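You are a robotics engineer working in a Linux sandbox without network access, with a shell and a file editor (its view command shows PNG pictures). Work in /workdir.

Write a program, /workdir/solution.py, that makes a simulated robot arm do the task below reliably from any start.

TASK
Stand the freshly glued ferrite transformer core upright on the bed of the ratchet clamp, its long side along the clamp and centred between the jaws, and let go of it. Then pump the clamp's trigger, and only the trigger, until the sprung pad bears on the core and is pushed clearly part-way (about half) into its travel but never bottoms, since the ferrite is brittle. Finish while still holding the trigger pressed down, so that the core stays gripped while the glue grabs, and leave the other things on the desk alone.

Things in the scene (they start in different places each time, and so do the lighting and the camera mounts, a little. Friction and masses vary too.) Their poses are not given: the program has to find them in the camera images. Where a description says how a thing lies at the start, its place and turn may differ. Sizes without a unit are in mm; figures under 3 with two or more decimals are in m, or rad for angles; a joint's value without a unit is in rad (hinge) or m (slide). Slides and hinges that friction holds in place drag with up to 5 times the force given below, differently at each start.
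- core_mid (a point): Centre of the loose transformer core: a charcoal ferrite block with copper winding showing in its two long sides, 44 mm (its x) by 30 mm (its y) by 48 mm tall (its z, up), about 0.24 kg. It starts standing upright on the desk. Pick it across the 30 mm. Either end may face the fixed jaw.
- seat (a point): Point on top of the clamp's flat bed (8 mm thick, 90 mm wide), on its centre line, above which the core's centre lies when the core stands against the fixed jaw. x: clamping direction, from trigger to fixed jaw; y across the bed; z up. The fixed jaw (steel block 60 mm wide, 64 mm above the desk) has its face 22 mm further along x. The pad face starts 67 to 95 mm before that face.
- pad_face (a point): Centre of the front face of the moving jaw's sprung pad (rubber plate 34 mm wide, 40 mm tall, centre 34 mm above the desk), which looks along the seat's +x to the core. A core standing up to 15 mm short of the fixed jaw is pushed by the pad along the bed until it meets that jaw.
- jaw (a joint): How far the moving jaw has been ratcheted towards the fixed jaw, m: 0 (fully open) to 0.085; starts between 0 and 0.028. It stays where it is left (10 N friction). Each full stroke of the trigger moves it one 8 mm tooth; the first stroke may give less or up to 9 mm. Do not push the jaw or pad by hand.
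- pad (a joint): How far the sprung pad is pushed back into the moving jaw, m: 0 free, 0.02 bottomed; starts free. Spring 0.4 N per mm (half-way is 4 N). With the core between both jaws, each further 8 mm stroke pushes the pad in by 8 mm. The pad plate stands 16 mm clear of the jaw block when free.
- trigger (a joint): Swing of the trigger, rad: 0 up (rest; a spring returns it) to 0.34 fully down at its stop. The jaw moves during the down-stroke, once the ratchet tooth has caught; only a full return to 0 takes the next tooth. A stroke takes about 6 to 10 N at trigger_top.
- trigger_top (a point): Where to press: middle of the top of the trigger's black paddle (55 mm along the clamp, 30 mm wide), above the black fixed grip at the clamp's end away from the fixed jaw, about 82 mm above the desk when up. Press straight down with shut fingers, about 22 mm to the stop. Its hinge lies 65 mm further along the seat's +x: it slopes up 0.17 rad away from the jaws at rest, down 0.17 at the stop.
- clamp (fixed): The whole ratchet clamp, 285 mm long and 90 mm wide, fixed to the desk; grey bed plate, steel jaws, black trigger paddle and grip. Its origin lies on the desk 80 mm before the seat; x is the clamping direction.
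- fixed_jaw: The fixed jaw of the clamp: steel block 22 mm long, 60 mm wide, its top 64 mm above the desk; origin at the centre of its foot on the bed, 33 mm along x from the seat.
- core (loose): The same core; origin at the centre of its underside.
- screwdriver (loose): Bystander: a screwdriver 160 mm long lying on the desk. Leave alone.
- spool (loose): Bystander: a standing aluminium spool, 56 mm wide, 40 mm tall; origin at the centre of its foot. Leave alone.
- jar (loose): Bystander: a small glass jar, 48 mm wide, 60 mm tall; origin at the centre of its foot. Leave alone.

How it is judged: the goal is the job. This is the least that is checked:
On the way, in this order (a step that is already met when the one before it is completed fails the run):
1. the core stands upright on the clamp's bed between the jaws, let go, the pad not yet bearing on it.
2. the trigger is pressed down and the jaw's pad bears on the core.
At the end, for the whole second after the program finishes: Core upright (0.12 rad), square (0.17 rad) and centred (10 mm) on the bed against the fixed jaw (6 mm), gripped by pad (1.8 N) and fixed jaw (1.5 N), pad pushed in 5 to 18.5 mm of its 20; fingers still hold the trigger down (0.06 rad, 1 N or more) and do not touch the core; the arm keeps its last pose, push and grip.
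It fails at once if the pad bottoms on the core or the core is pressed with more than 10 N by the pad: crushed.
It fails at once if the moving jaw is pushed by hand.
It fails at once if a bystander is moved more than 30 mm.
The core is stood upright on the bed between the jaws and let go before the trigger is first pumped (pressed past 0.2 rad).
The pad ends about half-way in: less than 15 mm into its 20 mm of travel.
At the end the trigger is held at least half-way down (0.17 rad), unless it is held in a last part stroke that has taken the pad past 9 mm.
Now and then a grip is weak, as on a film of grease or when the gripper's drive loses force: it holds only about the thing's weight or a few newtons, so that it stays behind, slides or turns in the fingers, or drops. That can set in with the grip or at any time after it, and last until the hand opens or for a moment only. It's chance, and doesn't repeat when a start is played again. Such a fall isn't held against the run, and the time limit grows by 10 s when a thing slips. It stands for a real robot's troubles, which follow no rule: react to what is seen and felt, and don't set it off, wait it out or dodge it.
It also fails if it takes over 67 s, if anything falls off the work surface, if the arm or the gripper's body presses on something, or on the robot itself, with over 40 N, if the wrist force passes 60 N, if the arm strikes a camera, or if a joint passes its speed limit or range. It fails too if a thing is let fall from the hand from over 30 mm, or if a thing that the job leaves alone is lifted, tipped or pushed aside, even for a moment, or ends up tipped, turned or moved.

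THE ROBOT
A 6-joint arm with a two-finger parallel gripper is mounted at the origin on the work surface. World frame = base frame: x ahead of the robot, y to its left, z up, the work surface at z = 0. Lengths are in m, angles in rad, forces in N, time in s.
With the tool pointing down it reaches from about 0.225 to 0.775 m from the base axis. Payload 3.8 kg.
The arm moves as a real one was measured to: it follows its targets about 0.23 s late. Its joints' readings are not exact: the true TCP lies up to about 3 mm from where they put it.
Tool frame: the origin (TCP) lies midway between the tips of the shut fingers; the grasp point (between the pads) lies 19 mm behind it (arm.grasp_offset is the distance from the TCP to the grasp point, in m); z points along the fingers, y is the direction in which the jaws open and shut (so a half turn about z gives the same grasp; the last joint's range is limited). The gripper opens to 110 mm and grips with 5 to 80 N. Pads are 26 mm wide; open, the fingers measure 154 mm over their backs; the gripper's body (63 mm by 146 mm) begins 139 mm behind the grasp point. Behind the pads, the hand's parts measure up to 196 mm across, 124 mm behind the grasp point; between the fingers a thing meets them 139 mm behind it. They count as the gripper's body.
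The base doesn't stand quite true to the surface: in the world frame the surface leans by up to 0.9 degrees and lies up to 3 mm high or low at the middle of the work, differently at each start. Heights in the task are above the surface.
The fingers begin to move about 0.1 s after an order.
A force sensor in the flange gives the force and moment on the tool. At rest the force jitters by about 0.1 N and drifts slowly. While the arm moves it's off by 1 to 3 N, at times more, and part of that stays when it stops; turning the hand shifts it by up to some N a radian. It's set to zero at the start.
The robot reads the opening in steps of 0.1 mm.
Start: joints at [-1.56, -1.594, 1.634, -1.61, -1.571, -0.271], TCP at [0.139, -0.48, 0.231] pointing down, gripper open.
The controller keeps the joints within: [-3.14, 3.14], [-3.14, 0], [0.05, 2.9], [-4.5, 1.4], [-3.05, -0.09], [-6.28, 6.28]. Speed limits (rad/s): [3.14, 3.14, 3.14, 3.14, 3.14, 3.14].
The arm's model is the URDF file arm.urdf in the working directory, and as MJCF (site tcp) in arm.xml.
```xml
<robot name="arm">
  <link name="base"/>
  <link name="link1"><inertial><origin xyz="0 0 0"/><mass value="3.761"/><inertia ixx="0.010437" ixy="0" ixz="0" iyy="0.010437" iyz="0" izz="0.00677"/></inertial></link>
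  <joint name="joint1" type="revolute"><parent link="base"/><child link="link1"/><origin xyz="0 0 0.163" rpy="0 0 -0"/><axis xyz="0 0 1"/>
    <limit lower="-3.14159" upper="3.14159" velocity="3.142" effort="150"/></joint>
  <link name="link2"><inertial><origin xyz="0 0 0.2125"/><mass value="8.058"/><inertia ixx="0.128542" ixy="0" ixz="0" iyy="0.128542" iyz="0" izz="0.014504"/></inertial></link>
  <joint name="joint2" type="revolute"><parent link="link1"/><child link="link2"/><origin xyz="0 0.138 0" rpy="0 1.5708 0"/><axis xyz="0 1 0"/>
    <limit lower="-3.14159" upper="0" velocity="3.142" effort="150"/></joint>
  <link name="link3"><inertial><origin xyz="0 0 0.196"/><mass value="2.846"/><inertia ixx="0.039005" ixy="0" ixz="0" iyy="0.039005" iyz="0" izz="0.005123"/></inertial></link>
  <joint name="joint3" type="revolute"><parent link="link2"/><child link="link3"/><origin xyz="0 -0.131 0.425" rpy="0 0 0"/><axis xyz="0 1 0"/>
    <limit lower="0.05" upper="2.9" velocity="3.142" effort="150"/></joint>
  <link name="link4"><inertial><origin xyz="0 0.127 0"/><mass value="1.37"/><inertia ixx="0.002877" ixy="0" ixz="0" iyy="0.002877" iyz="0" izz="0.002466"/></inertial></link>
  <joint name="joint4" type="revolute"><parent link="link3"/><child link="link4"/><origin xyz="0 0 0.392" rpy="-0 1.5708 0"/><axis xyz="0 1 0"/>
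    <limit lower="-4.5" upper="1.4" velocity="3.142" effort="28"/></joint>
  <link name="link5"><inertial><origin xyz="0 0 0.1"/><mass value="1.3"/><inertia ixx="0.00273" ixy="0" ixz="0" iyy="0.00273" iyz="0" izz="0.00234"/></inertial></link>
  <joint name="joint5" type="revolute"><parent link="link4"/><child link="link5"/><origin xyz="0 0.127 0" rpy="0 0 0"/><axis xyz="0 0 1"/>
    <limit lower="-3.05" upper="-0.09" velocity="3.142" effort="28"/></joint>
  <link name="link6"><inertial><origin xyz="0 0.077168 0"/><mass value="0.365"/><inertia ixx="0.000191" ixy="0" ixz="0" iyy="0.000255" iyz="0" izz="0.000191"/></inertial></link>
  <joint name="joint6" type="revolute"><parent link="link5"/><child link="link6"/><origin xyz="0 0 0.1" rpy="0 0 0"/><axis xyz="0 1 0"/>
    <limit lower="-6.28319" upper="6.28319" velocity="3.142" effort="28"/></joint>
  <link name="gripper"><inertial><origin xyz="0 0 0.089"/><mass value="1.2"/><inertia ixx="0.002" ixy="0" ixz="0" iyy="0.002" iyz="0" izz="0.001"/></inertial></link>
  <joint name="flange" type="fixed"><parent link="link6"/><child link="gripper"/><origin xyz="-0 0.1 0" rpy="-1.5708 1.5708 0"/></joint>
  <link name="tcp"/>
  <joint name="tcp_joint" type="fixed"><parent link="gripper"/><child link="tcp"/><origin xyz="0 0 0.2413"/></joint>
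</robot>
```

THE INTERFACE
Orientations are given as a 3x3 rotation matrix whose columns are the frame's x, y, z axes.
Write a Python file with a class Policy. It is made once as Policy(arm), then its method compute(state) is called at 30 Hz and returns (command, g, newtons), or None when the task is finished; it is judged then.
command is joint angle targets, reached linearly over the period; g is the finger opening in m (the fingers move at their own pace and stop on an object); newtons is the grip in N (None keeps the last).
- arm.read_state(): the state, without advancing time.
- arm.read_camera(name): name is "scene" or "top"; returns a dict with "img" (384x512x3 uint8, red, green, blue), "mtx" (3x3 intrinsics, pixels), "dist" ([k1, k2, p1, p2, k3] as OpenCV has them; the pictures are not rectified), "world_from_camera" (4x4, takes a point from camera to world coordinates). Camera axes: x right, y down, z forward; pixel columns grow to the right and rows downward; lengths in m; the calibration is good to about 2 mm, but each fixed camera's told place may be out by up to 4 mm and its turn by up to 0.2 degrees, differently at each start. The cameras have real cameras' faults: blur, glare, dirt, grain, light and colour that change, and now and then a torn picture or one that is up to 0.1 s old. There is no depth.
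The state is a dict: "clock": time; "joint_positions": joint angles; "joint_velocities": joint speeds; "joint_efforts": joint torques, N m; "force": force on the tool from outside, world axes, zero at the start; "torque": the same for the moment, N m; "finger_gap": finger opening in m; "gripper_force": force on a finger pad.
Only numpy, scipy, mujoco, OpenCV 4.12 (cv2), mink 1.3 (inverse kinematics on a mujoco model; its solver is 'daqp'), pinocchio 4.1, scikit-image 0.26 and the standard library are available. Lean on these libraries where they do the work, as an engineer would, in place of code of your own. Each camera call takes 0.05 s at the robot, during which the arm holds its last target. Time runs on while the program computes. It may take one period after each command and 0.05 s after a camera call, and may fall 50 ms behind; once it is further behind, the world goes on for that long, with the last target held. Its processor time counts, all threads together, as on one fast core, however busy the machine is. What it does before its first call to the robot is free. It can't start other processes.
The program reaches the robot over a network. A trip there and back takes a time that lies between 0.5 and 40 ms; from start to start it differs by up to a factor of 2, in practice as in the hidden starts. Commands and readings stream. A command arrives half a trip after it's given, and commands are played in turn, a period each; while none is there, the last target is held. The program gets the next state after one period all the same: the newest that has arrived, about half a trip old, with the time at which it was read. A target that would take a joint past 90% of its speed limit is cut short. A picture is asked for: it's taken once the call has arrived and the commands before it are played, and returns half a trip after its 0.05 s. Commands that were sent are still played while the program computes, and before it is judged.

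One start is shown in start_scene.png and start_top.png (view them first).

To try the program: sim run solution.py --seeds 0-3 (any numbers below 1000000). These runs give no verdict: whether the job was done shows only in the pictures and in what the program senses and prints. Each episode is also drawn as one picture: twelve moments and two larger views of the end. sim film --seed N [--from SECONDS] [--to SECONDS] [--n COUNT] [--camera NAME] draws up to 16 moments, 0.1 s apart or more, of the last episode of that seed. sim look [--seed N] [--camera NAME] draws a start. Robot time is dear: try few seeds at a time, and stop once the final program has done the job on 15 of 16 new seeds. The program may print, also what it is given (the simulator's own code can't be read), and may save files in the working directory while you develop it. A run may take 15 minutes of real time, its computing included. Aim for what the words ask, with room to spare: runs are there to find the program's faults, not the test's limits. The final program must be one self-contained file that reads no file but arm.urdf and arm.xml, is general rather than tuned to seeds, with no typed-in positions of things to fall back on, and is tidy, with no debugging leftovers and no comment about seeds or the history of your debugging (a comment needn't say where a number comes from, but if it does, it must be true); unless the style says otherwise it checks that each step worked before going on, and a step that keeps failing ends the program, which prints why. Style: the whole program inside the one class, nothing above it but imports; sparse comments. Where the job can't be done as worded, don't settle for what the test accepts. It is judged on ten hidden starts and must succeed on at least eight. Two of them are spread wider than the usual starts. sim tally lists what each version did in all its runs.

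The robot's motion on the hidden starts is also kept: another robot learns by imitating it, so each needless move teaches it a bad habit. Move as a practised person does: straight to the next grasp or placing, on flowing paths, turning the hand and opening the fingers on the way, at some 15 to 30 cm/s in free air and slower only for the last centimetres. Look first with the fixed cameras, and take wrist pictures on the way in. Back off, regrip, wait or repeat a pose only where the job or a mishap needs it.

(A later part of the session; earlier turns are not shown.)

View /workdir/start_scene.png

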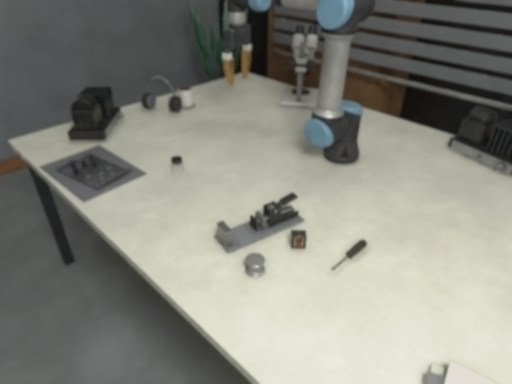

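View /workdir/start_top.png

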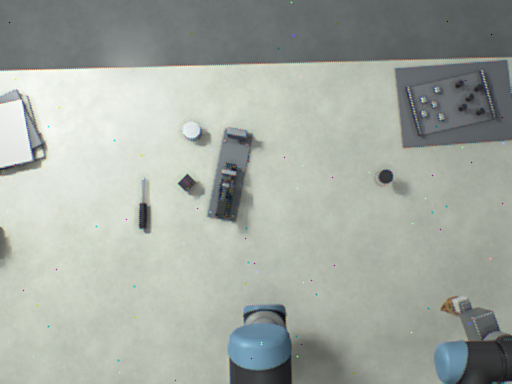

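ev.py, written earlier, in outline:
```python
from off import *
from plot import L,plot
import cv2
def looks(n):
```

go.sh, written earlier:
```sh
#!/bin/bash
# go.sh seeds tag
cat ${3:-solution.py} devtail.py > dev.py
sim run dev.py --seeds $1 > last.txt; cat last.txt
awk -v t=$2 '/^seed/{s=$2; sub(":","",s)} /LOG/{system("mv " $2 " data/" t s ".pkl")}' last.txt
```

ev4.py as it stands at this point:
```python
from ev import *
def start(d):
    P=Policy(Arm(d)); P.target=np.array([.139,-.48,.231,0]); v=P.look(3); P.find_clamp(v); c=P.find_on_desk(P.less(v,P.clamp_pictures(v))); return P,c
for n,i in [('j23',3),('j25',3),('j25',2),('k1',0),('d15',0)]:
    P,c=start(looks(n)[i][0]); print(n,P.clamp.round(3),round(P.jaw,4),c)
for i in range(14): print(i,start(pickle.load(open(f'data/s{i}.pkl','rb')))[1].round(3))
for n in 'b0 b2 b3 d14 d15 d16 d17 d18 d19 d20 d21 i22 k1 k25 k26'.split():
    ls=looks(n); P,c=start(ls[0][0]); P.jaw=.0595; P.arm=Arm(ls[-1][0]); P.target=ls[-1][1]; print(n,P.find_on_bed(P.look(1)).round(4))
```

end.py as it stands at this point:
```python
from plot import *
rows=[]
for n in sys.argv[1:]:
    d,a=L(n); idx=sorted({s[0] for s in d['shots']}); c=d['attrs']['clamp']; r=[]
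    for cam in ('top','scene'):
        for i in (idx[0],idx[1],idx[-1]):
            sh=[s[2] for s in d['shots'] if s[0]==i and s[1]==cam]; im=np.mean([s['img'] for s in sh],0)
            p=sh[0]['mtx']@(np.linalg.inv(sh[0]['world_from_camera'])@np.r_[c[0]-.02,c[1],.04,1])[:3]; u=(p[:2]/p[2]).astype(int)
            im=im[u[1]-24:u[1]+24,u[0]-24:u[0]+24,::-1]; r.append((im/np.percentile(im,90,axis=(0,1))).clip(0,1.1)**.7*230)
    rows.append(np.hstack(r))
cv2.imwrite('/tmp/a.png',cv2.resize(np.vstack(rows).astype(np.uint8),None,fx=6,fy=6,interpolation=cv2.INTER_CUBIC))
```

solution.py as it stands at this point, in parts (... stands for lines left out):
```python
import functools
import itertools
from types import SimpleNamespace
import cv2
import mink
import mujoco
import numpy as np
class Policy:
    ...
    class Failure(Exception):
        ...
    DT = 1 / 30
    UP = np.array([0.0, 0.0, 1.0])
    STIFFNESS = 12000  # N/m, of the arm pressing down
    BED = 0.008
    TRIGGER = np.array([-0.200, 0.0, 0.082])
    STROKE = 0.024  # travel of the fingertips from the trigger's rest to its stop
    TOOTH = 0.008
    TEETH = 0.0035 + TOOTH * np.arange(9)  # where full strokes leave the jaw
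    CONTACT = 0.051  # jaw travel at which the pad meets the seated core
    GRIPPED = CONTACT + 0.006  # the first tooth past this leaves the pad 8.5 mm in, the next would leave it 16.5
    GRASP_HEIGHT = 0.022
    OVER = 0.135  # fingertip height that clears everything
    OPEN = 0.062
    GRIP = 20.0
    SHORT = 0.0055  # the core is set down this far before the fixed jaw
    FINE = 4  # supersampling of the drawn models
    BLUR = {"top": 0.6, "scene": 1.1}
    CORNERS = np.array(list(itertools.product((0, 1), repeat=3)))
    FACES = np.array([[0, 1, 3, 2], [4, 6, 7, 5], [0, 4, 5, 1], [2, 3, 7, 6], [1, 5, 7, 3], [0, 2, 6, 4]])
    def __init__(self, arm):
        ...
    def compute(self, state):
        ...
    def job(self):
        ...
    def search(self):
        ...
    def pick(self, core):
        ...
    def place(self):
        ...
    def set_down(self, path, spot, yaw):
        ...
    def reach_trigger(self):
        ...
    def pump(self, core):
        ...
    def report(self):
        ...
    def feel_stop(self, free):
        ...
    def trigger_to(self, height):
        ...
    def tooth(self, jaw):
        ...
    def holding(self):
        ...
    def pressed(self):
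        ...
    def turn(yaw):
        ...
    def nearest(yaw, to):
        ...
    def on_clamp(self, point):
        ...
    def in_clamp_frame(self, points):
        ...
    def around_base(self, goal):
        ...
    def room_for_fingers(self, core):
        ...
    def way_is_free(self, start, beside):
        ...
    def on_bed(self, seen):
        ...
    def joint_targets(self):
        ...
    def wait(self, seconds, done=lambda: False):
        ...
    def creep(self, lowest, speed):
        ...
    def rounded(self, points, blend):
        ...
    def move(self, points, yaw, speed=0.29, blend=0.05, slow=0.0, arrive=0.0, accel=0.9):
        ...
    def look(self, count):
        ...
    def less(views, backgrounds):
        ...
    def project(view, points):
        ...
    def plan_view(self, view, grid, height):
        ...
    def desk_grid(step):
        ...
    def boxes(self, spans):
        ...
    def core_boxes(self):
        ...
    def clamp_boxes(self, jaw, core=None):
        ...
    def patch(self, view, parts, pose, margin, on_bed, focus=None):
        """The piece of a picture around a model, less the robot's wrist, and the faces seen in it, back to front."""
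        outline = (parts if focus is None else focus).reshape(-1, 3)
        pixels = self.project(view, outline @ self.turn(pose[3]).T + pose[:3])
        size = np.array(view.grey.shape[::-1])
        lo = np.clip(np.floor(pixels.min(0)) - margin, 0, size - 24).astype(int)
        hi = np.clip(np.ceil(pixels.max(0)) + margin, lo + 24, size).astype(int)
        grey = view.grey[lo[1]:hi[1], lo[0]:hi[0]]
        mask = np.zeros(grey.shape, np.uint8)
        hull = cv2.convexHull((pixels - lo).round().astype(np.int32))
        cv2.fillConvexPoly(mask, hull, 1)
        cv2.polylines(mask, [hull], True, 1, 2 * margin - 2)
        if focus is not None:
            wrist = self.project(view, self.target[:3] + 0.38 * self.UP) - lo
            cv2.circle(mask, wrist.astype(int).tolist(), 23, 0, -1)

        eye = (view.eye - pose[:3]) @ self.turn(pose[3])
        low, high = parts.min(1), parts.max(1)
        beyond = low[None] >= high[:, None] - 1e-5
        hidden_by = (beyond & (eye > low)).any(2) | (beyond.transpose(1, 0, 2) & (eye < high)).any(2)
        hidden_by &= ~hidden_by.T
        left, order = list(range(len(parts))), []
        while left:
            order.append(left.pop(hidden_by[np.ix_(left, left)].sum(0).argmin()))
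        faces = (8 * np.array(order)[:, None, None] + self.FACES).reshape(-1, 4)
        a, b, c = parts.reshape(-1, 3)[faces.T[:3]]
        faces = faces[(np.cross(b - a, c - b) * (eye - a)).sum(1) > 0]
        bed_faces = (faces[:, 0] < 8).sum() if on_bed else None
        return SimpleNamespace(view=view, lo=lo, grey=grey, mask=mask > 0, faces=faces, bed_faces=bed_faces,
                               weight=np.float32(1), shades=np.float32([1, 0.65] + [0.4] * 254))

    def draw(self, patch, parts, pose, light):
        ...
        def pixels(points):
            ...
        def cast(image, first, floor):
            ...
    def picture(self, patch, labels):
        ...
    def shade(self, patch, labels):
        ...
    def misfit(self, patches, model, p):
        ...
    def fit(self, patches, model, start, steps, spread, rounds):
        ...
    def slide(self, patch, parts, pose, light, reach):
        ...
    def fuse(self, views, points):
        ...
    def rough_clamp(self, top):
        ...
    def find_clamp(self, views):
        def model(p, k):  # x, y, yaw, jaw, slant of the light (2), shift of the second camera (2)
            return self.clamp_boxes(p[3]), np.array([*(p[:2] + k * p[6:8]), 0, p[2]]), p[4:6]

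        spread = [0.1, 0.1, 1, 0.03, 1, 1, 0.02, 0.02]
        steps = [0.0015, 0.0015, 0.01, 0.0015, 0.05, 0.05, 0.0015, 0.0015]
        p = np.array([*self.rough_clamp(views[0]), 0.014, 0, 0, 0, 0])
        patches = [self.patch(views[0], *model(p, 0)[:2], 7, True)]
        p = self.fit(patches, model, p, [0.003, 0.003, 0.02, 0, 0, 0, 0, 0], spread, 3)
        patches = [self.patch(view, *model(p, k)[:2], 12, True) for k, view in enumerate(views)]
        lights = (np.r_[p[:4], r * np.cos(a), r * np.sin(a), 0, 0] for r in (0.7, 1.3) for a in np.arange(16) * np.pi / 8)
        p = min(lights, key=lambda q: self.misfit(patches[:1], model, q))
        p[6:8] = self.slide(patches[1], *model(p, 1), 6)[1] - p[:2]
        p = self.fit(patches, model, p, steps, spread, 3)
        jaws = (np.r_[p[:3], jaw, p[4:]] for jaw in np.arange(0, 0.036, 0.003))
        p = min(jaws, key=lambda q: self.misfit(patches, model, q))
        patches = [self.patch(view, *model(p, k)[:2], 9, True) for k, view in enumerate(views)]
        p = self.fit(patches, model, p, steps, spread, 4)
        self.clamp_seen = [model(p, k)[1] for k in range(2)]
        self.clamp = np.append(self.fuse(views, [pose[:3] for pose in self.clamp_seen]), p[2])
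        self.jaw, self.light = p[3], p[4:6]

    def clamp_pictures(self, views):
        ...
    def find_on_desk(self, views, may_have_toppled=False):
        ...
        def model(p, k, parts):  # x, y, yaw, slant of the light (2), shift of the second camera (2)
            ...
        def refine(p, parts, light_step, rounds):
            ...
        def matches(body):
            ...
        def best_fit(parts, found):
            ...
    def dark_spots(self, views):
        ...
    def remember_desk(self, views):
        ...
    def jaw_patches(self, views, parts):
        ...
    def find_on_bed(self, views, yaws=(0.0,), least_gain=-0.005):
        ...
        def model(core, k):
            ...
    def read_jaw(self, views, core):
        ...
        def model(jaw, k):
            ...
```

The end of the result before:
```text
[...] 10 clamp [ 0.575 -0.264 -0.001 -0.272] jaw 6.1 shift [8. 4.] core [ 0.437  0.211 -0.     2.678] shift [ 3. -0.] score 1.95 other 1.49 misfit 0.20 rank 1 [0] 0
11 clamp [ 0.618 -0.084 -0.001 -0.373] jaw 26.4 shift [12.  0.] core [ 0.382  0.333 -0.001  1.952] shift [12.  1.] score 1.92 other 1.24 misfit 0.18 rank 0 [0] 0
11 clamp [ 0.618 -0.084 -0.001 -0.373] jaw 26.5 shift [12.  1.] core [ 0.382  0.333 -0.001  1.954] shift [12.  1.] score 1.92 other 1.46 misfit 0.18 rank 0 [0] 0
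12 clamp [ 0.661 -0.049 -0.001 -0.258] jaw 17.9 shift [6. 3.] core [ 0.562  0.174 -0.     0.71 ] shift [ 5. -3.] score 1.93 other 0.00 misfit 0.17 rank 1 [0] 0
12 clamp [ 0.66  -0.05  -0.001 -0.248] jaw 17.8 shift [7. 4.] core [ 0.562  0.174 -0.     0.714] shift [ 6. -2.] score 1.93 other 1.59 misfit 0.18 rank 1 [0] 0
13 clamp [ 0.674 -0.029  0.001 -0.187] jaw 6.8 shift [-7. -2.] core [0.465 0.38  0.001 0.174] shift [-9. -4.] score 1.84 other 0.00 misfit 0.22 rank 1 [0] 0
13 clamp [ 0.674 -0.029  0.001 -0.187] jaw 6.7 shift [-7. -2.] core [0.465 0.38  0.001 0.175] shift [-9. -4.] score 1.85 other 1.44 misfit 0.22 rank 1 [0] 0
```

```bash
cd /workdir && cat > ev9.py <<'E'
from ev import *
def load(f):
    ns={}; exec(open(f).read(),ns); return ns['Policy']
rows=[]
for i in (405,12,3):
  row=[]
  for f in ('try2.py','solution.py'):
    d=pickle.load(open(f'data/s{i}.pkl','rb')); P=load(f)(Arm(d)); P.target=np.array([.139,-.48,.231,0]); v=P.look(3); P.find_clamp(v)
    m=lambda p,k:(P.clamp_boxes(P.jaw),P.clamp_seen[k],P.light)
    if f=='try2.py': pts=[P.patch(v[k],*m(0,k)[:2],9,True) for k in range(2)]; print(np.round(P.rough_clamp(v),4))
    print(i,f,np.round(P.clamp_seen,4),P.jaw,P.light,[P.misfit([pts[k]],lambda p,_:m(0,k),0) for k in range(2)])
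    q=pts[0]; row.append(P.picture(q,P.draw(q,*m(0,0))))
  rows.append(cv2.resize(np.hstack([q.grey]+row),(1500,int(1500/3/q.grey.shape[1]*q.grey.shape[0])),interpolation=cv2.INTER_CUBIC))
cv2.imwrite('/tmp/a.png',(np.vstack(rows)*220).clip(0,255))
E
OMP_NUM_THREADS=1 python3 ev9.py
```

View /tmp/a.png

```text
[ 0.6582 -0.0758  0.3142]
405 try2.py [[ 0.6627 -0.0727  0.      0.3036]
 [ 0.6688 -0.0632  0.      0.3036]] -0.0026378033462941984 [-0.62974358 -1.03025864] [np.float32(0.50875556), np.float32(0.112121075)]
405 solution.py [[ 0.6686 -0.0708  0.      0.3049]
 [ 0.6676 -0.0635  0.      0.3049]] 0.0020709005290826224 [-0.80327983 -1.03942217] [np.float32(0.40611792), np.float32(0.11140798)]
[ 0.6489 -0.0611 -0.3142]
12 try2.py [[ 0.6582 -0.0495  0.     -0.2581]
 [ 0.6647 -0.0468  0.     -0.2581]] 0.017861641968604697 [-0.9441773  -0.82762993] [np.float32(0.43309942), np.float32(0.14332792)]
12 solution.py [[ 0.6578 -0.0501  0.     -0.2483]
 [ 0.6646 -0.0464  0.     -0.2483]] 0.017783331264740666 [-0.92636506 -0.81633293] [np.float32(0.49771142), np.float32(0.14979671)]
[ 0.6053 -0.1607  0.1047]
3 try2.py [[ 0.6063 -0.1582  0.      0.0701]
 [ 0.6136 -0.1465  0.      0.0701]] -0.0007321886546282739 [-0.02601437 -1.3947619 ] [np.float32(0.32559863), np.float32(0.13641983)]
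3 solution.py [[ 0.6063 -0.1588  0.      0.0752]
 [ 0.6131 -0.1464  0.      0.0752]] -0.0006694367983698476 [-0.01425025 -1.37500608] [np.float32(0.35491338), np.float32(0.13953379)]
[ WARN:0@5.202] global loadsave.cpp:1063 imwrite_ Unsupported depth image for selected encoder is fallbacked to CV_8U.
```

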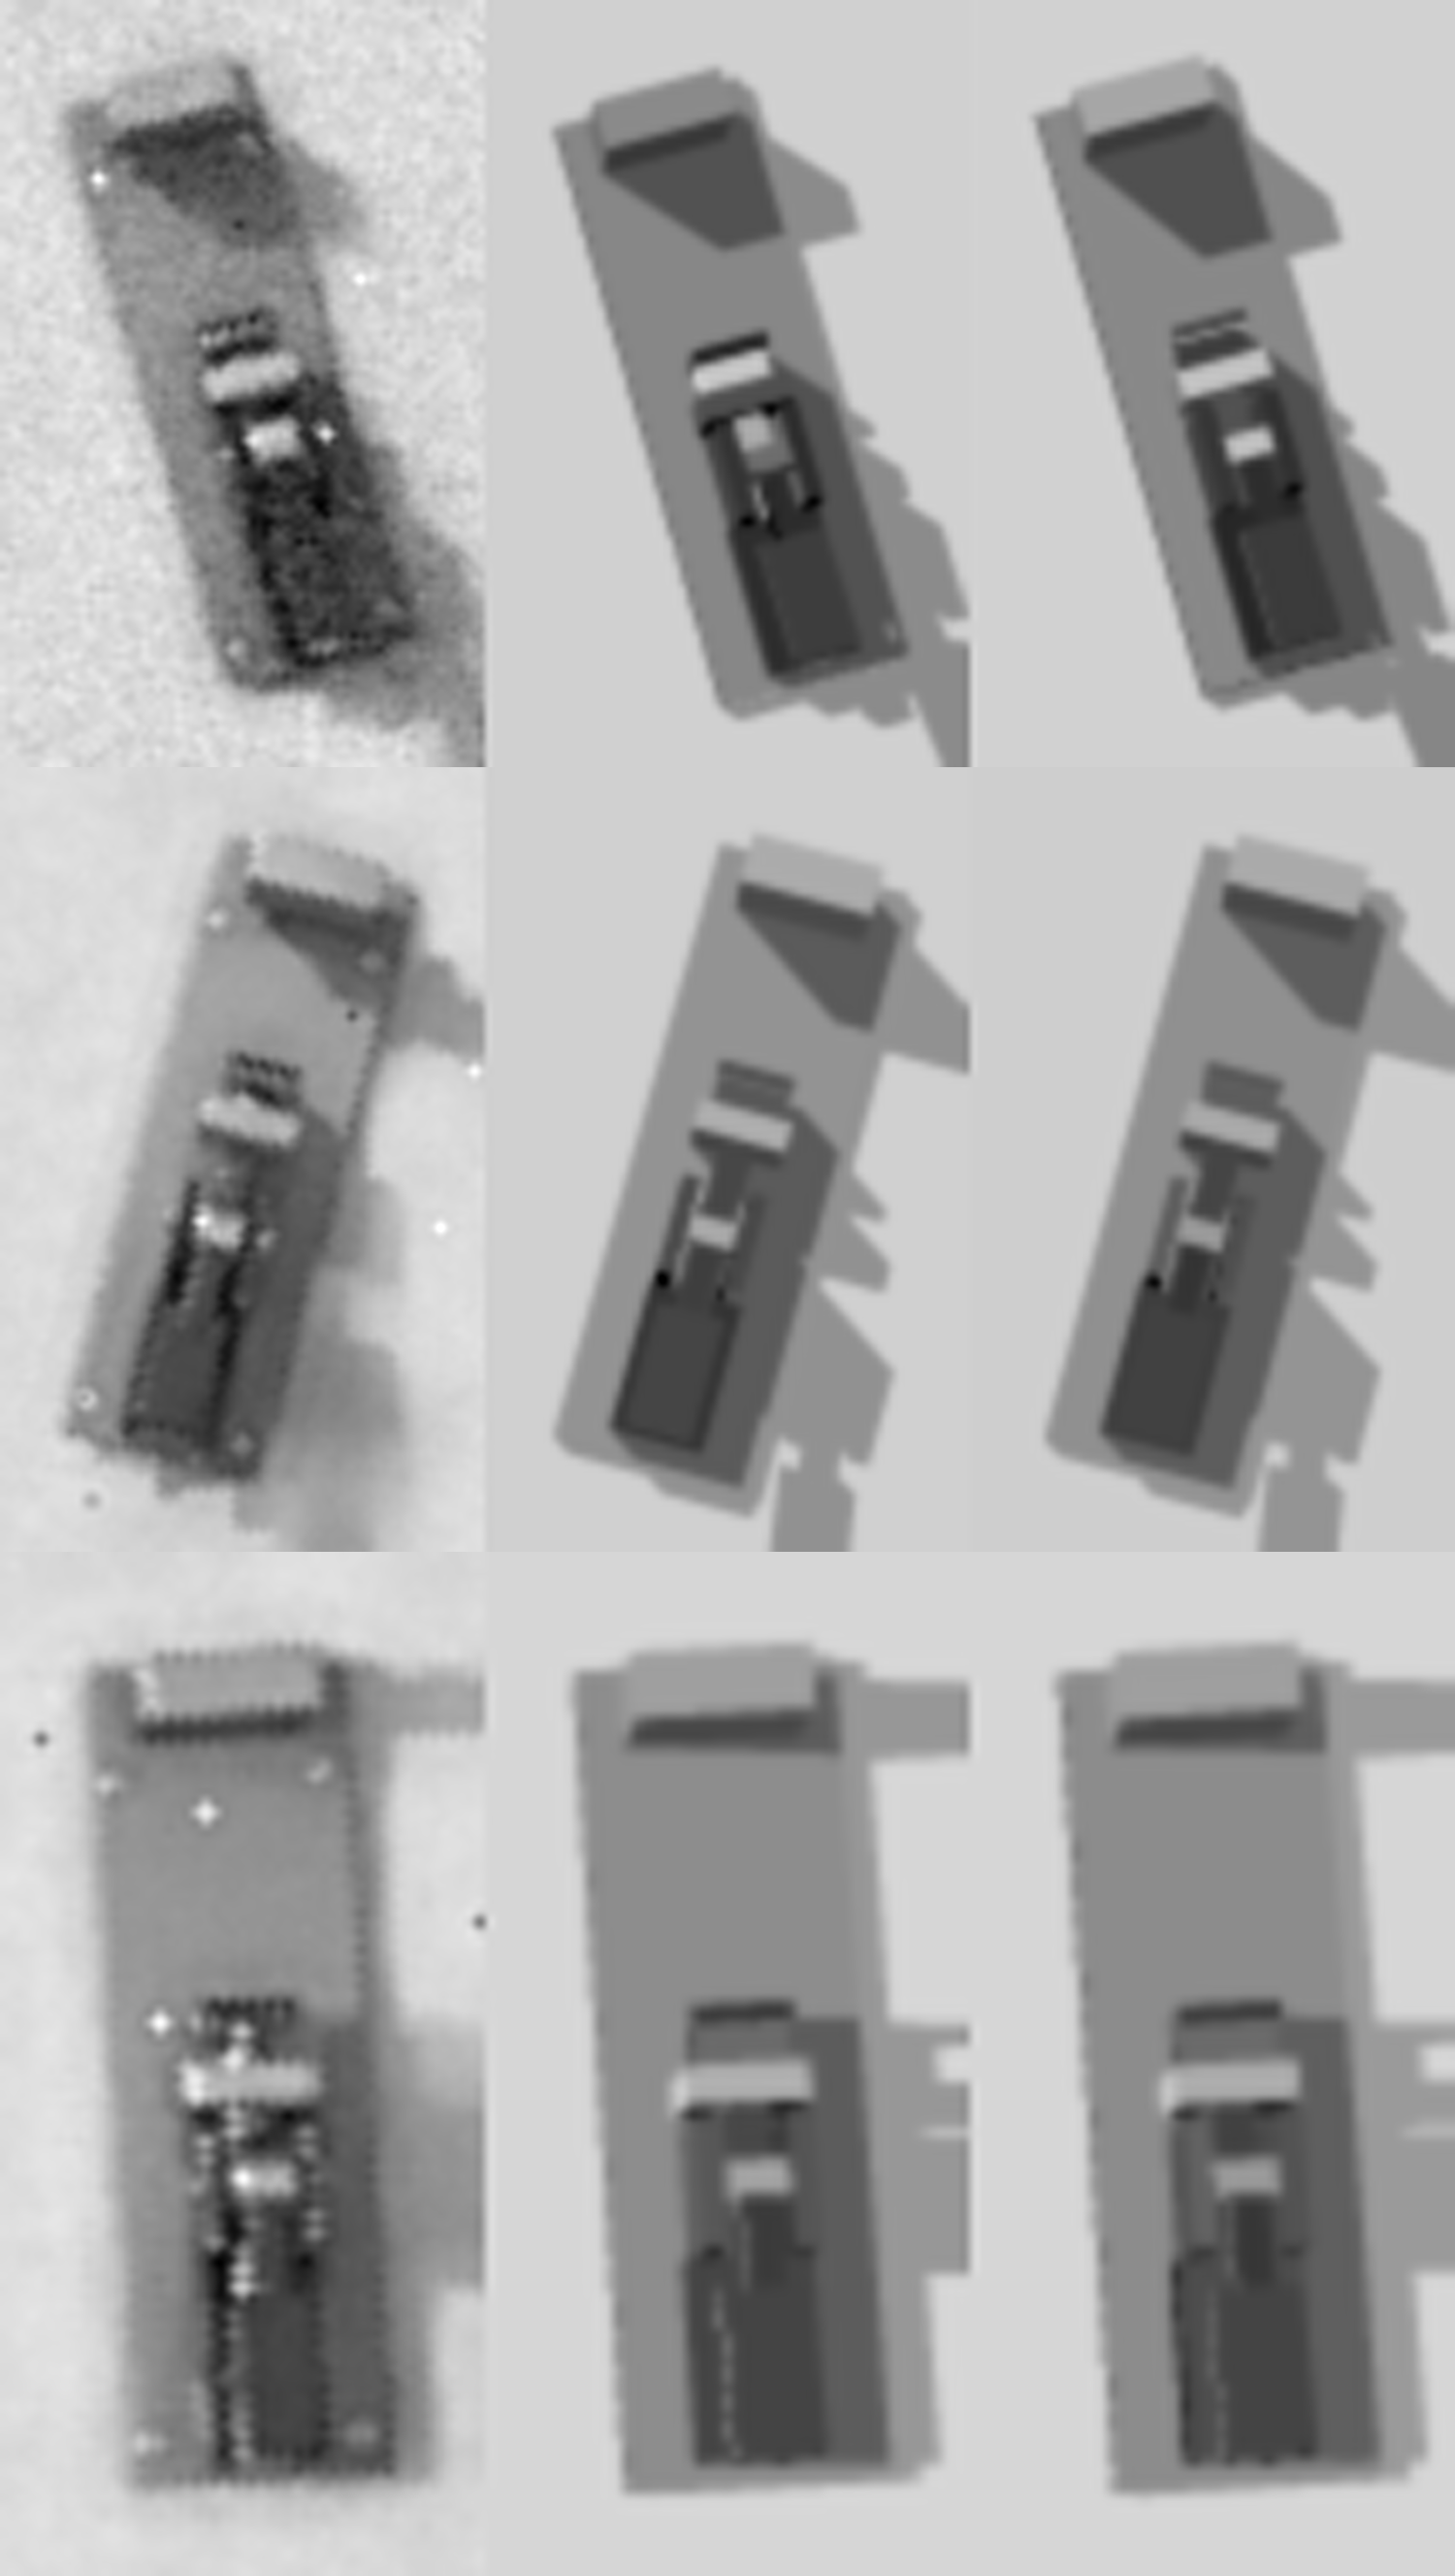

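```bash
cd /workdir && python3 - <<'E'
s=open('try2.py').read()
def R(a,b):
    global s
    assert s.count(a)==1,a
    s=s.replace(a,b)
R("""        p[6:8] = self.slide(patches[1], *model(p, 1), 6)[1] - p[:2]
""","""        slid = (np.r_[p[:2] + along * self.turn(p[2])[:2, 0], p[2], jaw, p[4:]]
                for along in np.arange(-3, 4) * 0.003 for jaw in np.arange(0, 0.033, 0.004))
        p = min(slid, key=lambda q: self.misfit(patches[:1], model, q))
        p[6:8] = self.slide(patches[1], *model(p, 1), 6)[1] - p[:2]
""")
R("[0.003, 0.003, 0.02, 0, 0, 0, 0, 0], spread, 6)","[0.003, 0.003, 0.02, 0, 0, 0, 0, 0], spread, 4)")
open('try3.py','w').write(s)
E
export OMP_NUM_THREADS=1 OPENBLAS_NUM_THREADS=1; SRC=try3.py python3 ev8.py all > n3.txt; python3 - <<'E'
import re,numpy as np
def rd(f):
    o={}
    for l in open(f):
        x=[float(t) for t in re.findall(r'-?\d+\.?\d*',l)]; o[int(x[0])]=np.array(x[1:8])*[1e3,1e3,1e3,200,1,1,1]
    return o
a,b,c=rd('n3.txt'),rd('o.txt'),rd('n.txt')
for k in a:
    if max(abs(a[k]-b[k]).max(),abs(a[k]-c[k]).max())>1.01: print(k,a[k],(a[k]-b[k]).round(1),(a[k]-c[k]).round(1))
E
```

```text
405 [663.  -71.   -1.   60.6  -1.8   8.   10. ] [-4.  -3.  -1.  -0.4 -3.9  9.   3. ] [-1.  -1.   0.  -0.2  0.8  2.   0. ]
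411 [668.  -11.   -0.   39.   16.1   3.    1. ] [189.   44.    1.  626.8 -19.5 -17.   -3. ] [ 0.   0.   0.   0.4 -0.1  0.   0. ]
428 [619.  -81.   -1.  -29.6  23.8  14.    8. ] [ 0.   0.   0.  -1.6 -0.2  1.   0. ] [ 0.   0.   0.  -0.6 -0.3  1.   0. ]
437 [ 667.  -129.    -1.    68.8   13.7    7.     8. ] [454.   -1.   -4.  260.6  16.4  62.   17. ] [0. 0. 0. 0. 0. 0. 0.]
1 [675.   90.   -1.   73.   21.7  11.    2. ] [ 0.   0.   0.   0.  -1.1  0.  -1. ] [ 0.   0.   0.   0.  -1.4 -1.  -1. ]
12 [661.  -49.   -1.  -51.8  18.1   6.    2. ] [ 1.   1.   0.  -2.2  0.3 -1.  -2. ] [ 0.   0.   0.  -0.2  0.2  0.  -1. ]
```

```bash
cd /workdir && cat > ev10.py <<'E'
from ev import *
s=open('try3.py').read().replace("        return p\n","        print(p.round(4)); return p\n").replace("        p[6:8] = self.slide","        print('slid',p.round(4)); print(np.round([[self.misfit(patches[:1],model,np.r_[p[:2] + along * self.turn(p[2])[:2, 0], p[2], jaw, p[4:]]) for jaw in np.arange(0, 0.033, 0.004)] for along in np.arange(-3,6)*.002],3))\n        p[6:8] = self.slide")
ns={}; exec(s,ns)
d=pickle.load(open(f'data/s405.pkl','rb')); P=ns['Policy'](Arm(d)); P.target=np.array([.139,-.48,.231,0]); v=P.look(3); P.find_clamp(v)
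E
OMP_NUM_THREADS=1 python3 ev10.py
```

```text
[ 0.6579 -0.0766  0.313   0.014   0.      0.      0.      0.    ]
slid [ 0.6579 -0.0766  0.313   0.     -0.4975 -1.201   0.      0.    ]
[[0.686 0.673 0.679 0.7   0.708 0.696 0.718 0.727 0.737]
 [0.667 0.658 0.679 0.696 0.691 0.694 0.713 0.721 0.734]
 [0.656 0.663 0.689 0.697 0.684 0.705 0.714 0.725 0.743]
 [0.651 0.673 0.695 0.69  0.692 0.71  0.72  0.732 0.748]
 [0.66  0.687 0.699 0.685 0.706 0.715 0.726 0.745 0.751]
 [0.675 0.698 0.695 0.696 0.714 0.723 0.737 0.752 0.753]
 [0.687 0.698 0.686 0.706 0.716 0.727 0.746 0.753 0.753]
 [0.691 0.688 0.692 0.71  0.72  0.733 0.75  0.749 0.752]
 [0.696 0.685 0.71  0.719 0.731 0.75  0.756 0.756 0.759]]
[ 0.6593 -0.0754  0.3059 -0.0013 -0.5803 -1.0588  0.0095  0.0122]
[ 0.6607 -0.0736  0.3035 -0.0018 -0.5922 -1.0301  0.0082  0.0103]
```

```bash
cd /workdir && python3 - <<'E'
s=open('try2.py').read()
def R(a,b):
    global s
    assert s.count(a)==1,a
    s=s.replace(a,b)
R("""        lights = (np.r_[p[:4], r * np.cos(a), r * np.sin(a), 0, 0] for r in (0.7, 1.3) for a in np.arange(16) * np.pi / 8)
        p = min(lights, key=lambda q: self.misfit(patches[:1], model, q))
""","""        lights = [np.r_[p[:4], r * np.cos(a), r * np.sin(a), 0, 0] for r in (0.7, 1.3) for a in np.arange(16) * np.pi / 8]
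        for q in lights:
            q[:2] = self.slide(patches[0], *model(q, 0), 6)[1]
        p = min(lights, key=lambda q: self.misfit(patches[:1], model, q))
""")
R("""            matches = []
            for view in views:
                patch = self.patch(view, parts, pose, 10, True)
                patch.shades[3:][:len(patch.faces)][patch.faces[:, 0] < 16] = 0.65  # bed and fixed jaw are lighter
                matches.append(self.slide(patch, parts, pose, (0, 0), 7))
            (a, top), (b, _) = matches
""","""            (a, top), (b, _) = (self.slide(self.patch(v, parts, pose, 10, True), parts, pose, (0, 0), 7) for v in views)
""")
R("""        bed_faces = (faces[:, 0] < 8).sum() if on_bed else None
""","""        bed_faces = (faces[:, 0] < 8).sum() if on_bed else None
        shades = np.float32([1, 0.65] + [0.4] * 254)
        shades[3 + np.flatnonzero(on_bed & (faces[:, 0] < 16))] = 0.65  # bed and fixed jaw are lighter than the rest
""")
R("shades=np.float32([1, 0.65] + [0.4] * 254))","shades=shades)")
R("[0.003, 0.003, 0.02, 0, 0, 0, 0, 0], spread, 6)","[0.003, 0.003, 0.02, 0, 0, 0, 0, 0], spread, 4)")
open('try4.py','w').write(s)
E
export OMP_NUM_THREADS=1 OPENBLAS_NUM_THREADS=1; SRC=try4.py python3 ev8.py all > n3.txt; cat > cmp.py <<'E'
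import re,numpy as np
np.set_printoptions(suppress=True,linewidth=200)
def rd(f):
    o={}
    for l in open(f):
        x=[float(t) for t in re.findall(r'-?\d+\.?\d*',l)]; o[int(x[0])]=np.array(x[1:11])*[1e3,1e3,1e3,200,1,1,1,1e3,1e3,1e3]
    return o
a,b,c=rd('n3.txt'),rd('o.txt'),rd('n.txt')
for k in a:
    if max(abs(a[k]-b[k]).max(),abs(a[k]-c[k]).max())>1.01: print(k,a[k],(a[k]-b[k]).round(1),(a[k]-c[k]).round(1))
E
python3 cmp.py
```

```text
402 [656.  -30.    0.  -29.4  20.2  -0.   -8.  484.  284.    0. ] [ 0.   1.   0.  -0.6  0.1  0.  -2.   0.   0.   0. ] [ 0.   0.   0.  -0.2  0.   0.  -1.   0.   0.   0. ]
405 [669.  -67.   -0.   60.4   0.6  -2.    6.  615.  309.   -0. ] [ 2.   1.   0.  -0.6 -1.5 -1.  -1.   0.   0.   0. ] [ 5.   3.   1.  -0.4  3.2 -8.  -4.   0.   0.   0. ]
411 [668.  -11.   -0.   38.6  16.4   3.    0.  482.   95.   -0. ] [189.   44.    1.  626.4 -19.2 -17.   -4.    0.    0.    0. ] [ 0.   0.   0.   0.   0.2  0.  -1.   0.   0.   0. ]
414 [ 615.  -205.    -0.     2.6    8.6    0.     2.   412.   157.    -0. ] [ 1.   1.   0.  -1.8  0.1  0.  -3.   0.   0.   0. ] [ 1.   1.   0.  -1.6  0.2  0.  -3.   0.   0.   0. ]
424 [ 654.  -155.    -0.    47.4   11.1   -2.     6.   543.   209.     0. ] [ 0.   2.   0.   0.  -0.2  0.  -2.   0.   0.   0. ] [ 0.   1.   0.  -0.2 -0.1  0.  -2.   0.   0.   0. ]
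428 [620.  -80.   -1.  -29.6  23.7  13.    7.  462.  127.   -1. ] [ 1.   1.   0.  -1.6 -0.3  0.  -1.   0.   0.   0. ] [ 1.   1.   0.  -0.6 -0.4  0.  -1.   0.   0.   0. ]
437 [ 666.  -128.    -1.    68.8   14.1    7.     8.   544.   175.    -1. ] [453.    0.   -4.  260.6  16.8  62.   17.    0.    0.    0. ] [-1.   1.   0.   0.   0.4  0.   0.   0.   0.   0. ]
1 [676.   90.   -1.   73.   21.7  11.    3.  479.  162.   -1. ] [ 1.   0.   0.   0.  -1.1  0.   0.   0.   0.   0. ] [ 1.   0.   0.   0.  -1.4 -1.   0.   0.   0.   0. ]
3 [ 608.  -154.    -1.    13.4   -0.6    8.    10.   329.   260.    -1. ] [ 0.   2.   0.  -1.6  0.1  1.  -2.   0.   0.   0. ] [ 0.   1.   0.  -0.6  0.1  1.  -2.   0.   0.   0. ]
12 [662.  -47.   -0.  -51.8  18.1   4.   -0.  562.  174.   -0. ] [ 2.   3.   1.  -2.2  0.3 -3.  -4.   0.   0.   0. ] [ 1.   2.   1.  -0.2  0.2 -2.  -3.   0.   0.   0. ]
```

```bash
cd /workdir && cat > ev11.py <<'E'
from ev import *
from multiprocessing import Pool
def load(f):
    ns={}; exec(open(f).read(),ns); return ns['Policy']
F=sys.argv[1:]
def one(i):
  o=[]
  for f in F:
    d=pickle.load(open(f'data/s{i}.pkl','rb')); P=load(f)(Arm(d)); P.target=np.array([.139,-.48,.231,0]); v=P.look(3); P.find_clamp(v)
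    m=lambda p,k:(P.clamp_boxes(P.jaw),P.clamp_seen[k],P.light)
    if f==F[0]: pts=[P.patch(v[k],*m(0,k)[:2],9,True) for k in range(2)]
    o.append([*(P.clamp_seen[0][[0,1,3]]*1e3),P.misfit(pts,m,0)*1e3])
  return np.array(o)
ids=[306]+list(range(400,439))+list(range(14))
with Pool(4) as p: R=p.map(one,ids)
for i,r in zip(ids,R):
    if np.ptp(r[:,3])>4: print(i,r[0].round(0),*(r[1:]-r[0]).round(1))
E
OMP_NUM_THREADS=1 OPENBLAS_NUM_THREADS=1 python3 ev11.py try4.py try2.py solution.py
```

```text
402 [ 655.  -27. -147.  243.] [-0.  -0.6  1.5  1.3] [-0.2 -1.3  3.3  6.1]
405 [670. -69. 302. 248.] [-7.4 -3.6  1.2 76.7] [-1.4 -1.7  2.4 19.8]
411 [667. -11. 193. 216.] [ 0.  -0.3  0.1  0.1] [ -194.7   -43.  -3131.9   417.4]
414 [ 615. -205.   13.  258.] [-0.  -2.1  8.8 24.4] [-0.1 -1.8  9.7 24.4]
416 [ 616. -122.   78.  211.] [ 0.  -0.4  0.3  0.4] [ 0.1 -0.9  2.2  6.5]
417 [635. -86. -78. 174.] [ 0.  -0.2  0.7  2.2] [-0.  -0.8  0.7  7.2]
422 [ 625.   40. -203.  249.] [-0.1 -0.4  1.6  1.5] [-0.2 -0.7  1.2  9.6]
424 [ 656. -157.  237.  231.] [ 0.1 -1.6  1.5 10.6] [ 0.2 -2.6  0.4 20.5]
427 [645.  62. 142. 341.] [ 0.2 -0.7  2.2  7.2] [ 0.  -0.6  2.2  4. ]
428 [ 615.  -81. -148.  225.] [-0.5 -1.   2.6  8.4] [-0.4 -0.9  7.5 14.3]
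429 [ 529. -231.  327.  312.] [ 0.4 -1.7  0.1 10.1] [ 0.5 -2.   2.3 17.5]
434 [681. -52.  -8. 218.] [-0.  -0.1 -0.2 -7.3] [-0.  -0.2 -1.   0.7]
437 [ 664. -130.  344.  221.] [ 0.3 -0.8  0.3  1.2] [ -436.5    -3.7 -1302.2  1549.2]
438 [633. -92. 283. 210.] [ 0.1 -0.5  0.4  1.9] [-0.  -0.4 -0.1  4.3]
0 [ 600. -180. -380.  198.] [-0.1 -0.1  2.8 -2.4] [-0.5 -1.   0.7  2.9]
3 [ 606. -156.   67.  221.] [ 0.2 -1.8  3.3 18.9] [ 0.2 -2.4  8.4 36.9]
8 [663. -54. 234. 248.] [ 0.2 -0.8 -0.2  2.1] [ 0.2 -1.3  0.1  8.9]
12 [ 660.  -46. -259.  233.] [-2.2 -3.3  0.7 54.8] [-2.6 -3.9 10.4 91.8]
13 [ 676.  -29. -185.  198.] [-0.1 -0.2 -1.8 -6.6] [-0.1 -0.2 -2.1 -6.7]
```

```bash
cd /workdir && sed 's/p = self.fit(patches, model, p, steps, spread, 5)/p = self.fit(patches, model, p, steps, spread, 12)/' try4.py > try5.py; OMP_NUM_THREADS=1 OPENBLAS_NUM_THREADS=1 python3 ev11.py try5.py try4.py
```

```text
434 [681. -52.  -8. 209.] [0.  0.1 0.4 9.6]
8 [663. -54. 235. 243.] [-0.2 -0.2 -1.   4.6]
13 [ 676.  -29. -186.  191.] [-0.   0.1  1.5  6.8]
```

```bash
cd /workdir && cp try4.py solution.py && ./go.sh 306,411,427,437 v 2>&1 | tail -40
```

```text
seed 306: ran (20.72 s, 0.5 s of it while the program computed)
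  peaks (forces smoothed over 0.04 s; joint_speed as a share of its limit): {'wrist_N': 24.59, 'joint_speed': 0.65}
  printed:
    Clamped: pad 8.5 mm in, core -3.3 mm off centre and turned +0.04 rad, trigger held with 14 N.
    LOG data/run_1799220661204925214.pkl
seed 411: ran (19.17 s, 0.68 s of it while the program computed)
  peaks (forces smoothed over 0.04 s; joint_speed as a share of its limit): {'wrist_N': 25.94, 'joint_speed': 0.53}
  printed:
    Clamped: pad 8.5 mm in, core -0.7 mm off centre and turned +0.11 rad, trigger held with 16 N.
    LOG data/run_1799220653799283443.pkl
seed 427: ran (21.36 s, 0.53 s of it while the program computed)
  peaks (forces smoothed over 0.04 s; joint_speed as a share of its limit): {'wrist_N': 25.38, 'joint_speed': 0.25}
  printed:
    Clamped: pad 8.5 mm in, core +1.3 mm off centre and turned +0.03 rad, trigger held with 16 N.
    LOG data/run_1799220658715384725.pkl
seed 437: ran (20.15 s, 0.53 s of it while the program computed)
  peaks (forces smoothed over 0.04 s; joint_speed as a share of its limit): {'wrist_N': 22.83, 'joint_speed': 0.75}
  printed:
    Clamped: pad 8.5 mm in, core -3.6 mm off centre and turned +0.03 rad, trigger held with 13 N.
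    LOG data/run_1799220653867323063.pkl
seed 306 drawn, picture: /workdir/pics/film_117_306.png
seed 411 drawn, picture: /workdir/pics/film_117_411.png
seed 427 drawn, picture: /workdir/pics/film_117_427.png
seed 437 drawn, picture: /workdir/pics/film_117_437.png
4 run
```

View /workdir/pics/film_117_306.png

View /workdir/pics/film_117_427.png

```bash
cd /workdir && cat ev3.py end.py; cat inj.py
```

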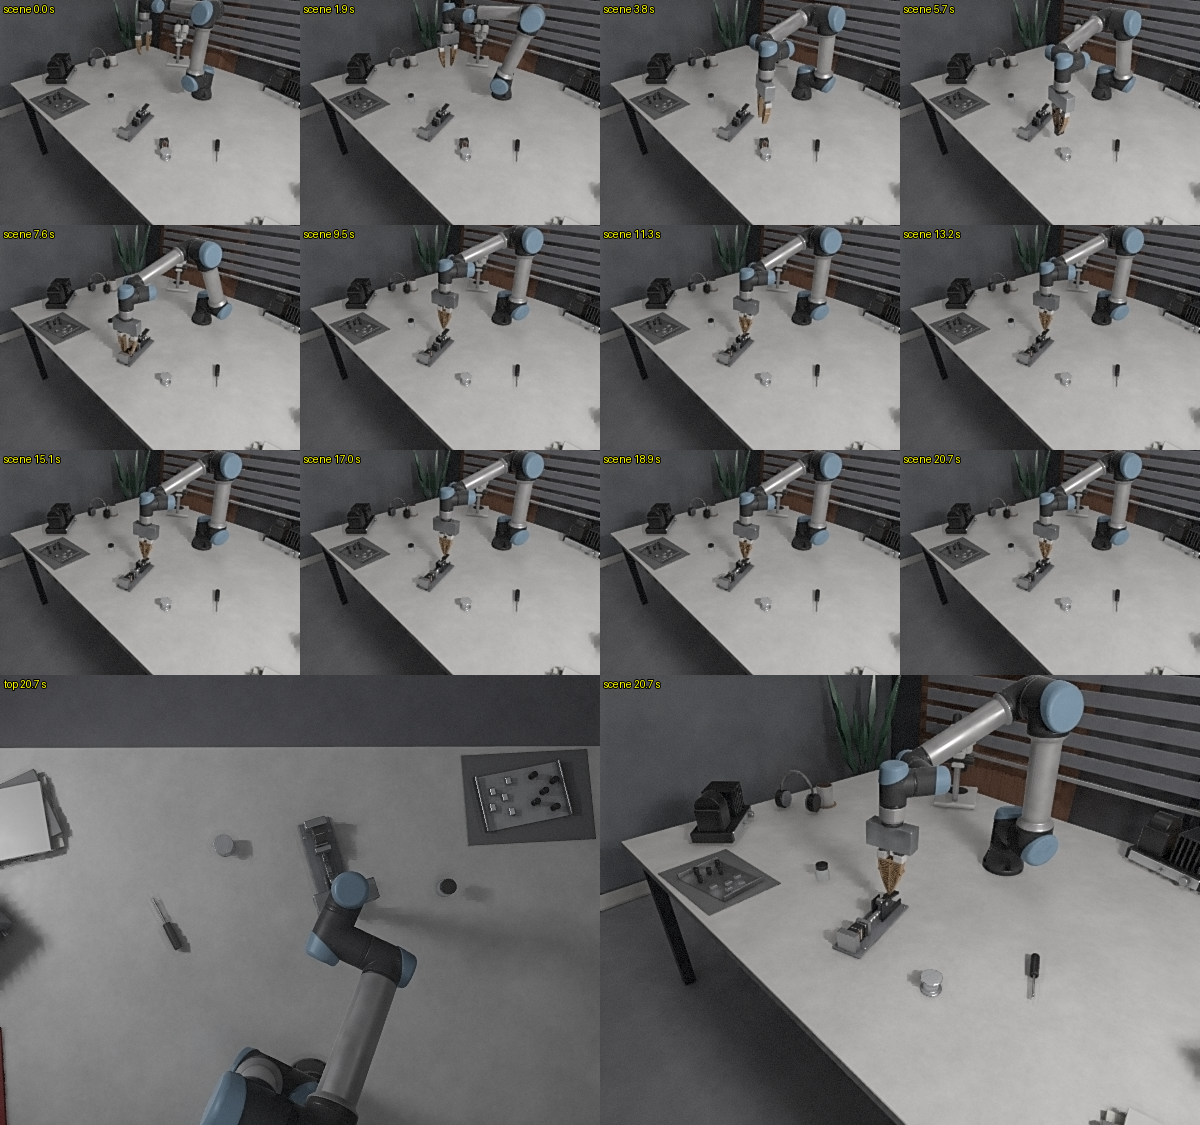

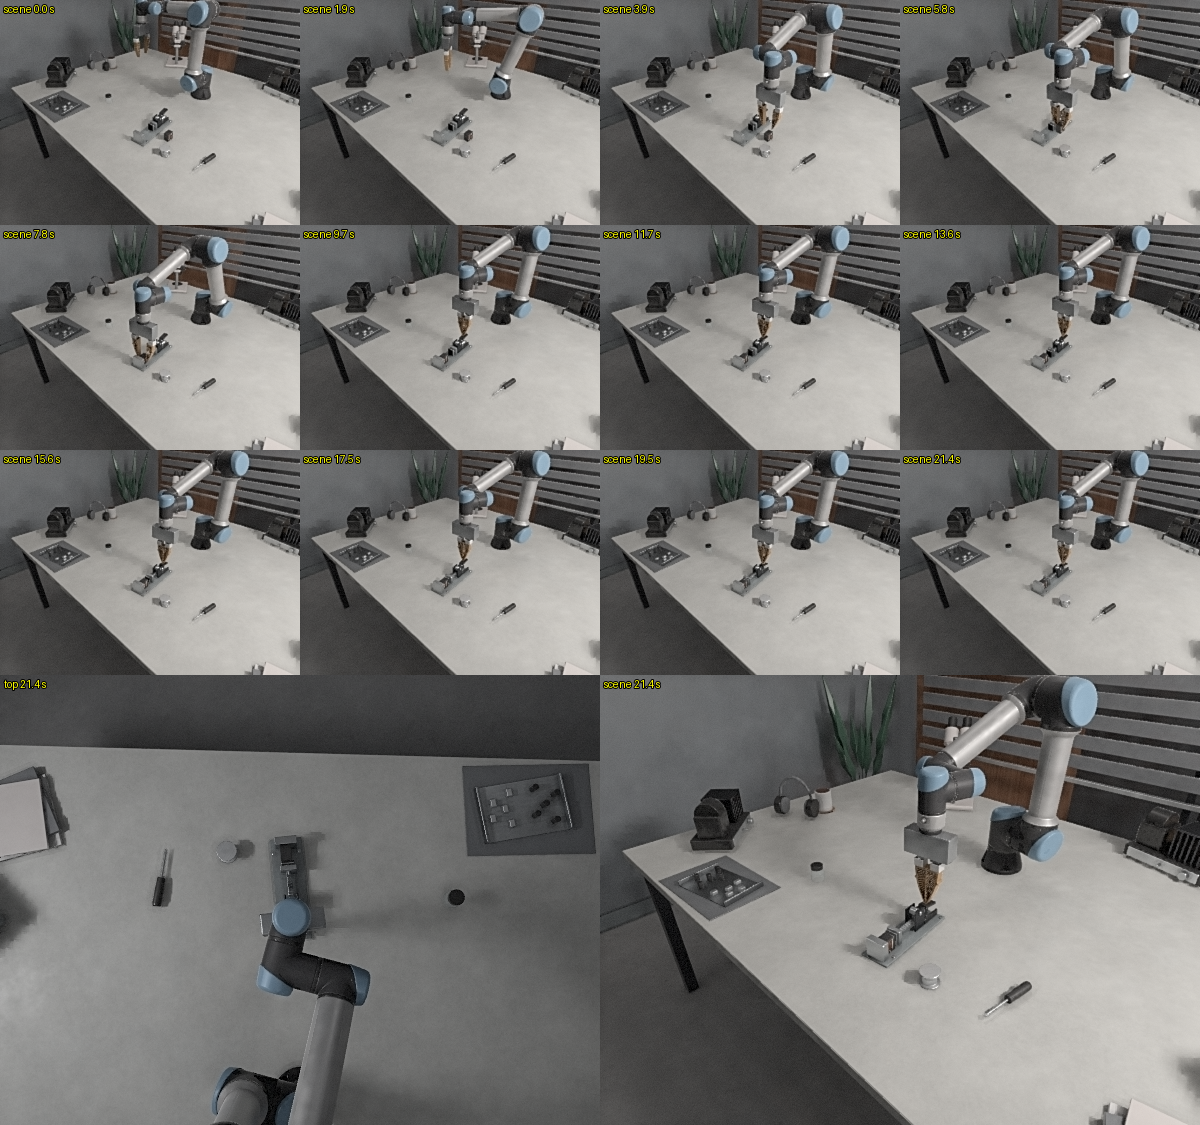

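```text
from ev import *
from types import SimpleNamespace
import glob,os
def start(d):
    P=Policy(Arm(d)); P.target=np.array([.139,-.48,.231,0]); n=P.note; P.note=lambda *a:None
    v=P.look(3); P.find_clamp(v); c=P.find_on_desk(v); raw=v[0].grey.copy(); P.remember_desk(v); P.note=n; return P,c,raw
tiles=[]
D=[pickle.load(open(f'data/s{i}.pkl','rb')) for i in range(14)]+[looks(n)[0][0] for n in [f'd{i}' for i in range(14,22)]+['i22','i23','i25']]
for d in D:
    P,c,raw=start(d); x,y=P.in_clamp_frame(c[:2]); b=P.on_clamp([-.014,np.sign(y)*min(abs(y),.11),0]); free=P.way_is_free(c,b)
    im=cv2.cvtColor((raw.clip(0,1.2)*200).astype(np.uint8),cv2.COLOR_GRAY2BGR)
    for u in P.project(P.bare[0],np.c_[P.clutter,np.full(len(P.clutter),.02)]).astype(int)[::2]:
        if 0<=u[0]<512 and 0<=u[1]<384: im[u[1],u[0]]=(255,80,0)
    cv2.polylines(im,[P.project(P.bare[0],np.array([c[:3],b,P.clamp[:3]])).astype(np.int32)],False,(0,160,0) if free else (0,0,255),2)
    tiles.append(im[90:290,80:400])
cv2.imwrite('/tmp/a.png',cv2.resize(np.vstack([np.hstack(tiles[i:i+5]) for i in range(0,25,5)]),None,fx=1.2,fy=1.2))
for n in ('j0','j23','j25','i23','i25','i22','b1'):
    ls=looks(n); P,c,_=start(ls[0][0])
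    for d,h in ls[1:4]:
        if len(d['top'])<3: continue
        P.arm=Arm(d); P.target=h; vs=P.look(3); print('==',n)
        ch=[SimpleNamespace(**{**vars(v),'grey':np.minimum(v.grey/b.grey.clip(.1),1.1)}) for v,b in zip(vs,P.bare)]
        try:
            r=P.find_on_desk(ch,True); print('->',r)
            if r is None: print('->',P.find_on_bed(vs,(0,-.8,.8,1.57)))
        except P.Failure as e: print('->',e)
from plot import *
rows=[]
for n in sys.argv[1:]:
    d,a=L(n); idx=sorted({s[0] for s in d['shots']}); c=d['attrs']['clamp']; r=[]
    for cam in ('top','scene'):
        for i in (idx[0],idx[1],idx[-1]):
            sh=[s[2] for s in d['shots'] if s[0]==i and s[1]==cam]; im=np.mean([s['img'] for s in sh],0)
            p=sh[0]['mtx']@(np.linalg.inv(sh[0]['world_from_camera'])@np.r_[c[0]-.02,c[1],.04,1])[:3]; u=(p[:2]/p[2]).astype(int)
            im=im[u[1]-24:u[1]+24,u[0]-24:u[0]+24,::-1]; r.append((im/np.percentile(im,90,axis=(0,1))).clip(0,1.1)**.7*230)
    rows.append(np.hstack(r))
cv2.imwrite('/tmp/a.png',cv2.resize(np.vstack(rows).astype(np.uint8),None,fx=6,fy=6,interpolation=cv2.INTER_CUBIC))

class Policy(Policy):
    def place(self):
        if not hasattr(self, 'drop'):
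            self.drop = WHEN; self.t0 = self.state['clock']; self.p0 = self.hand.copy(); self.tdrop = None
        return (yield from super().place())
    def compute(self, st):
        r = super().compute(st)
        if r is not None and hasattr(self, 'drop'):
            share = np.linalg.norm(self.hand[:2] - self.p0[:2]) / np.linalg.norm(self.clamp[:2] - self.p0[:2])
            if self.tdrop is None and share >= self.drop:
                self.tdrop = st['clock']; print('INJECT', self.drop, st['clock'], self.hand.round(3))
            if self.tdrop is not None and st['clock'] < self.tdrop + (0.15 if self.drop else 0.6):
                return r[0], 0.0315, r[2]
        return r
```

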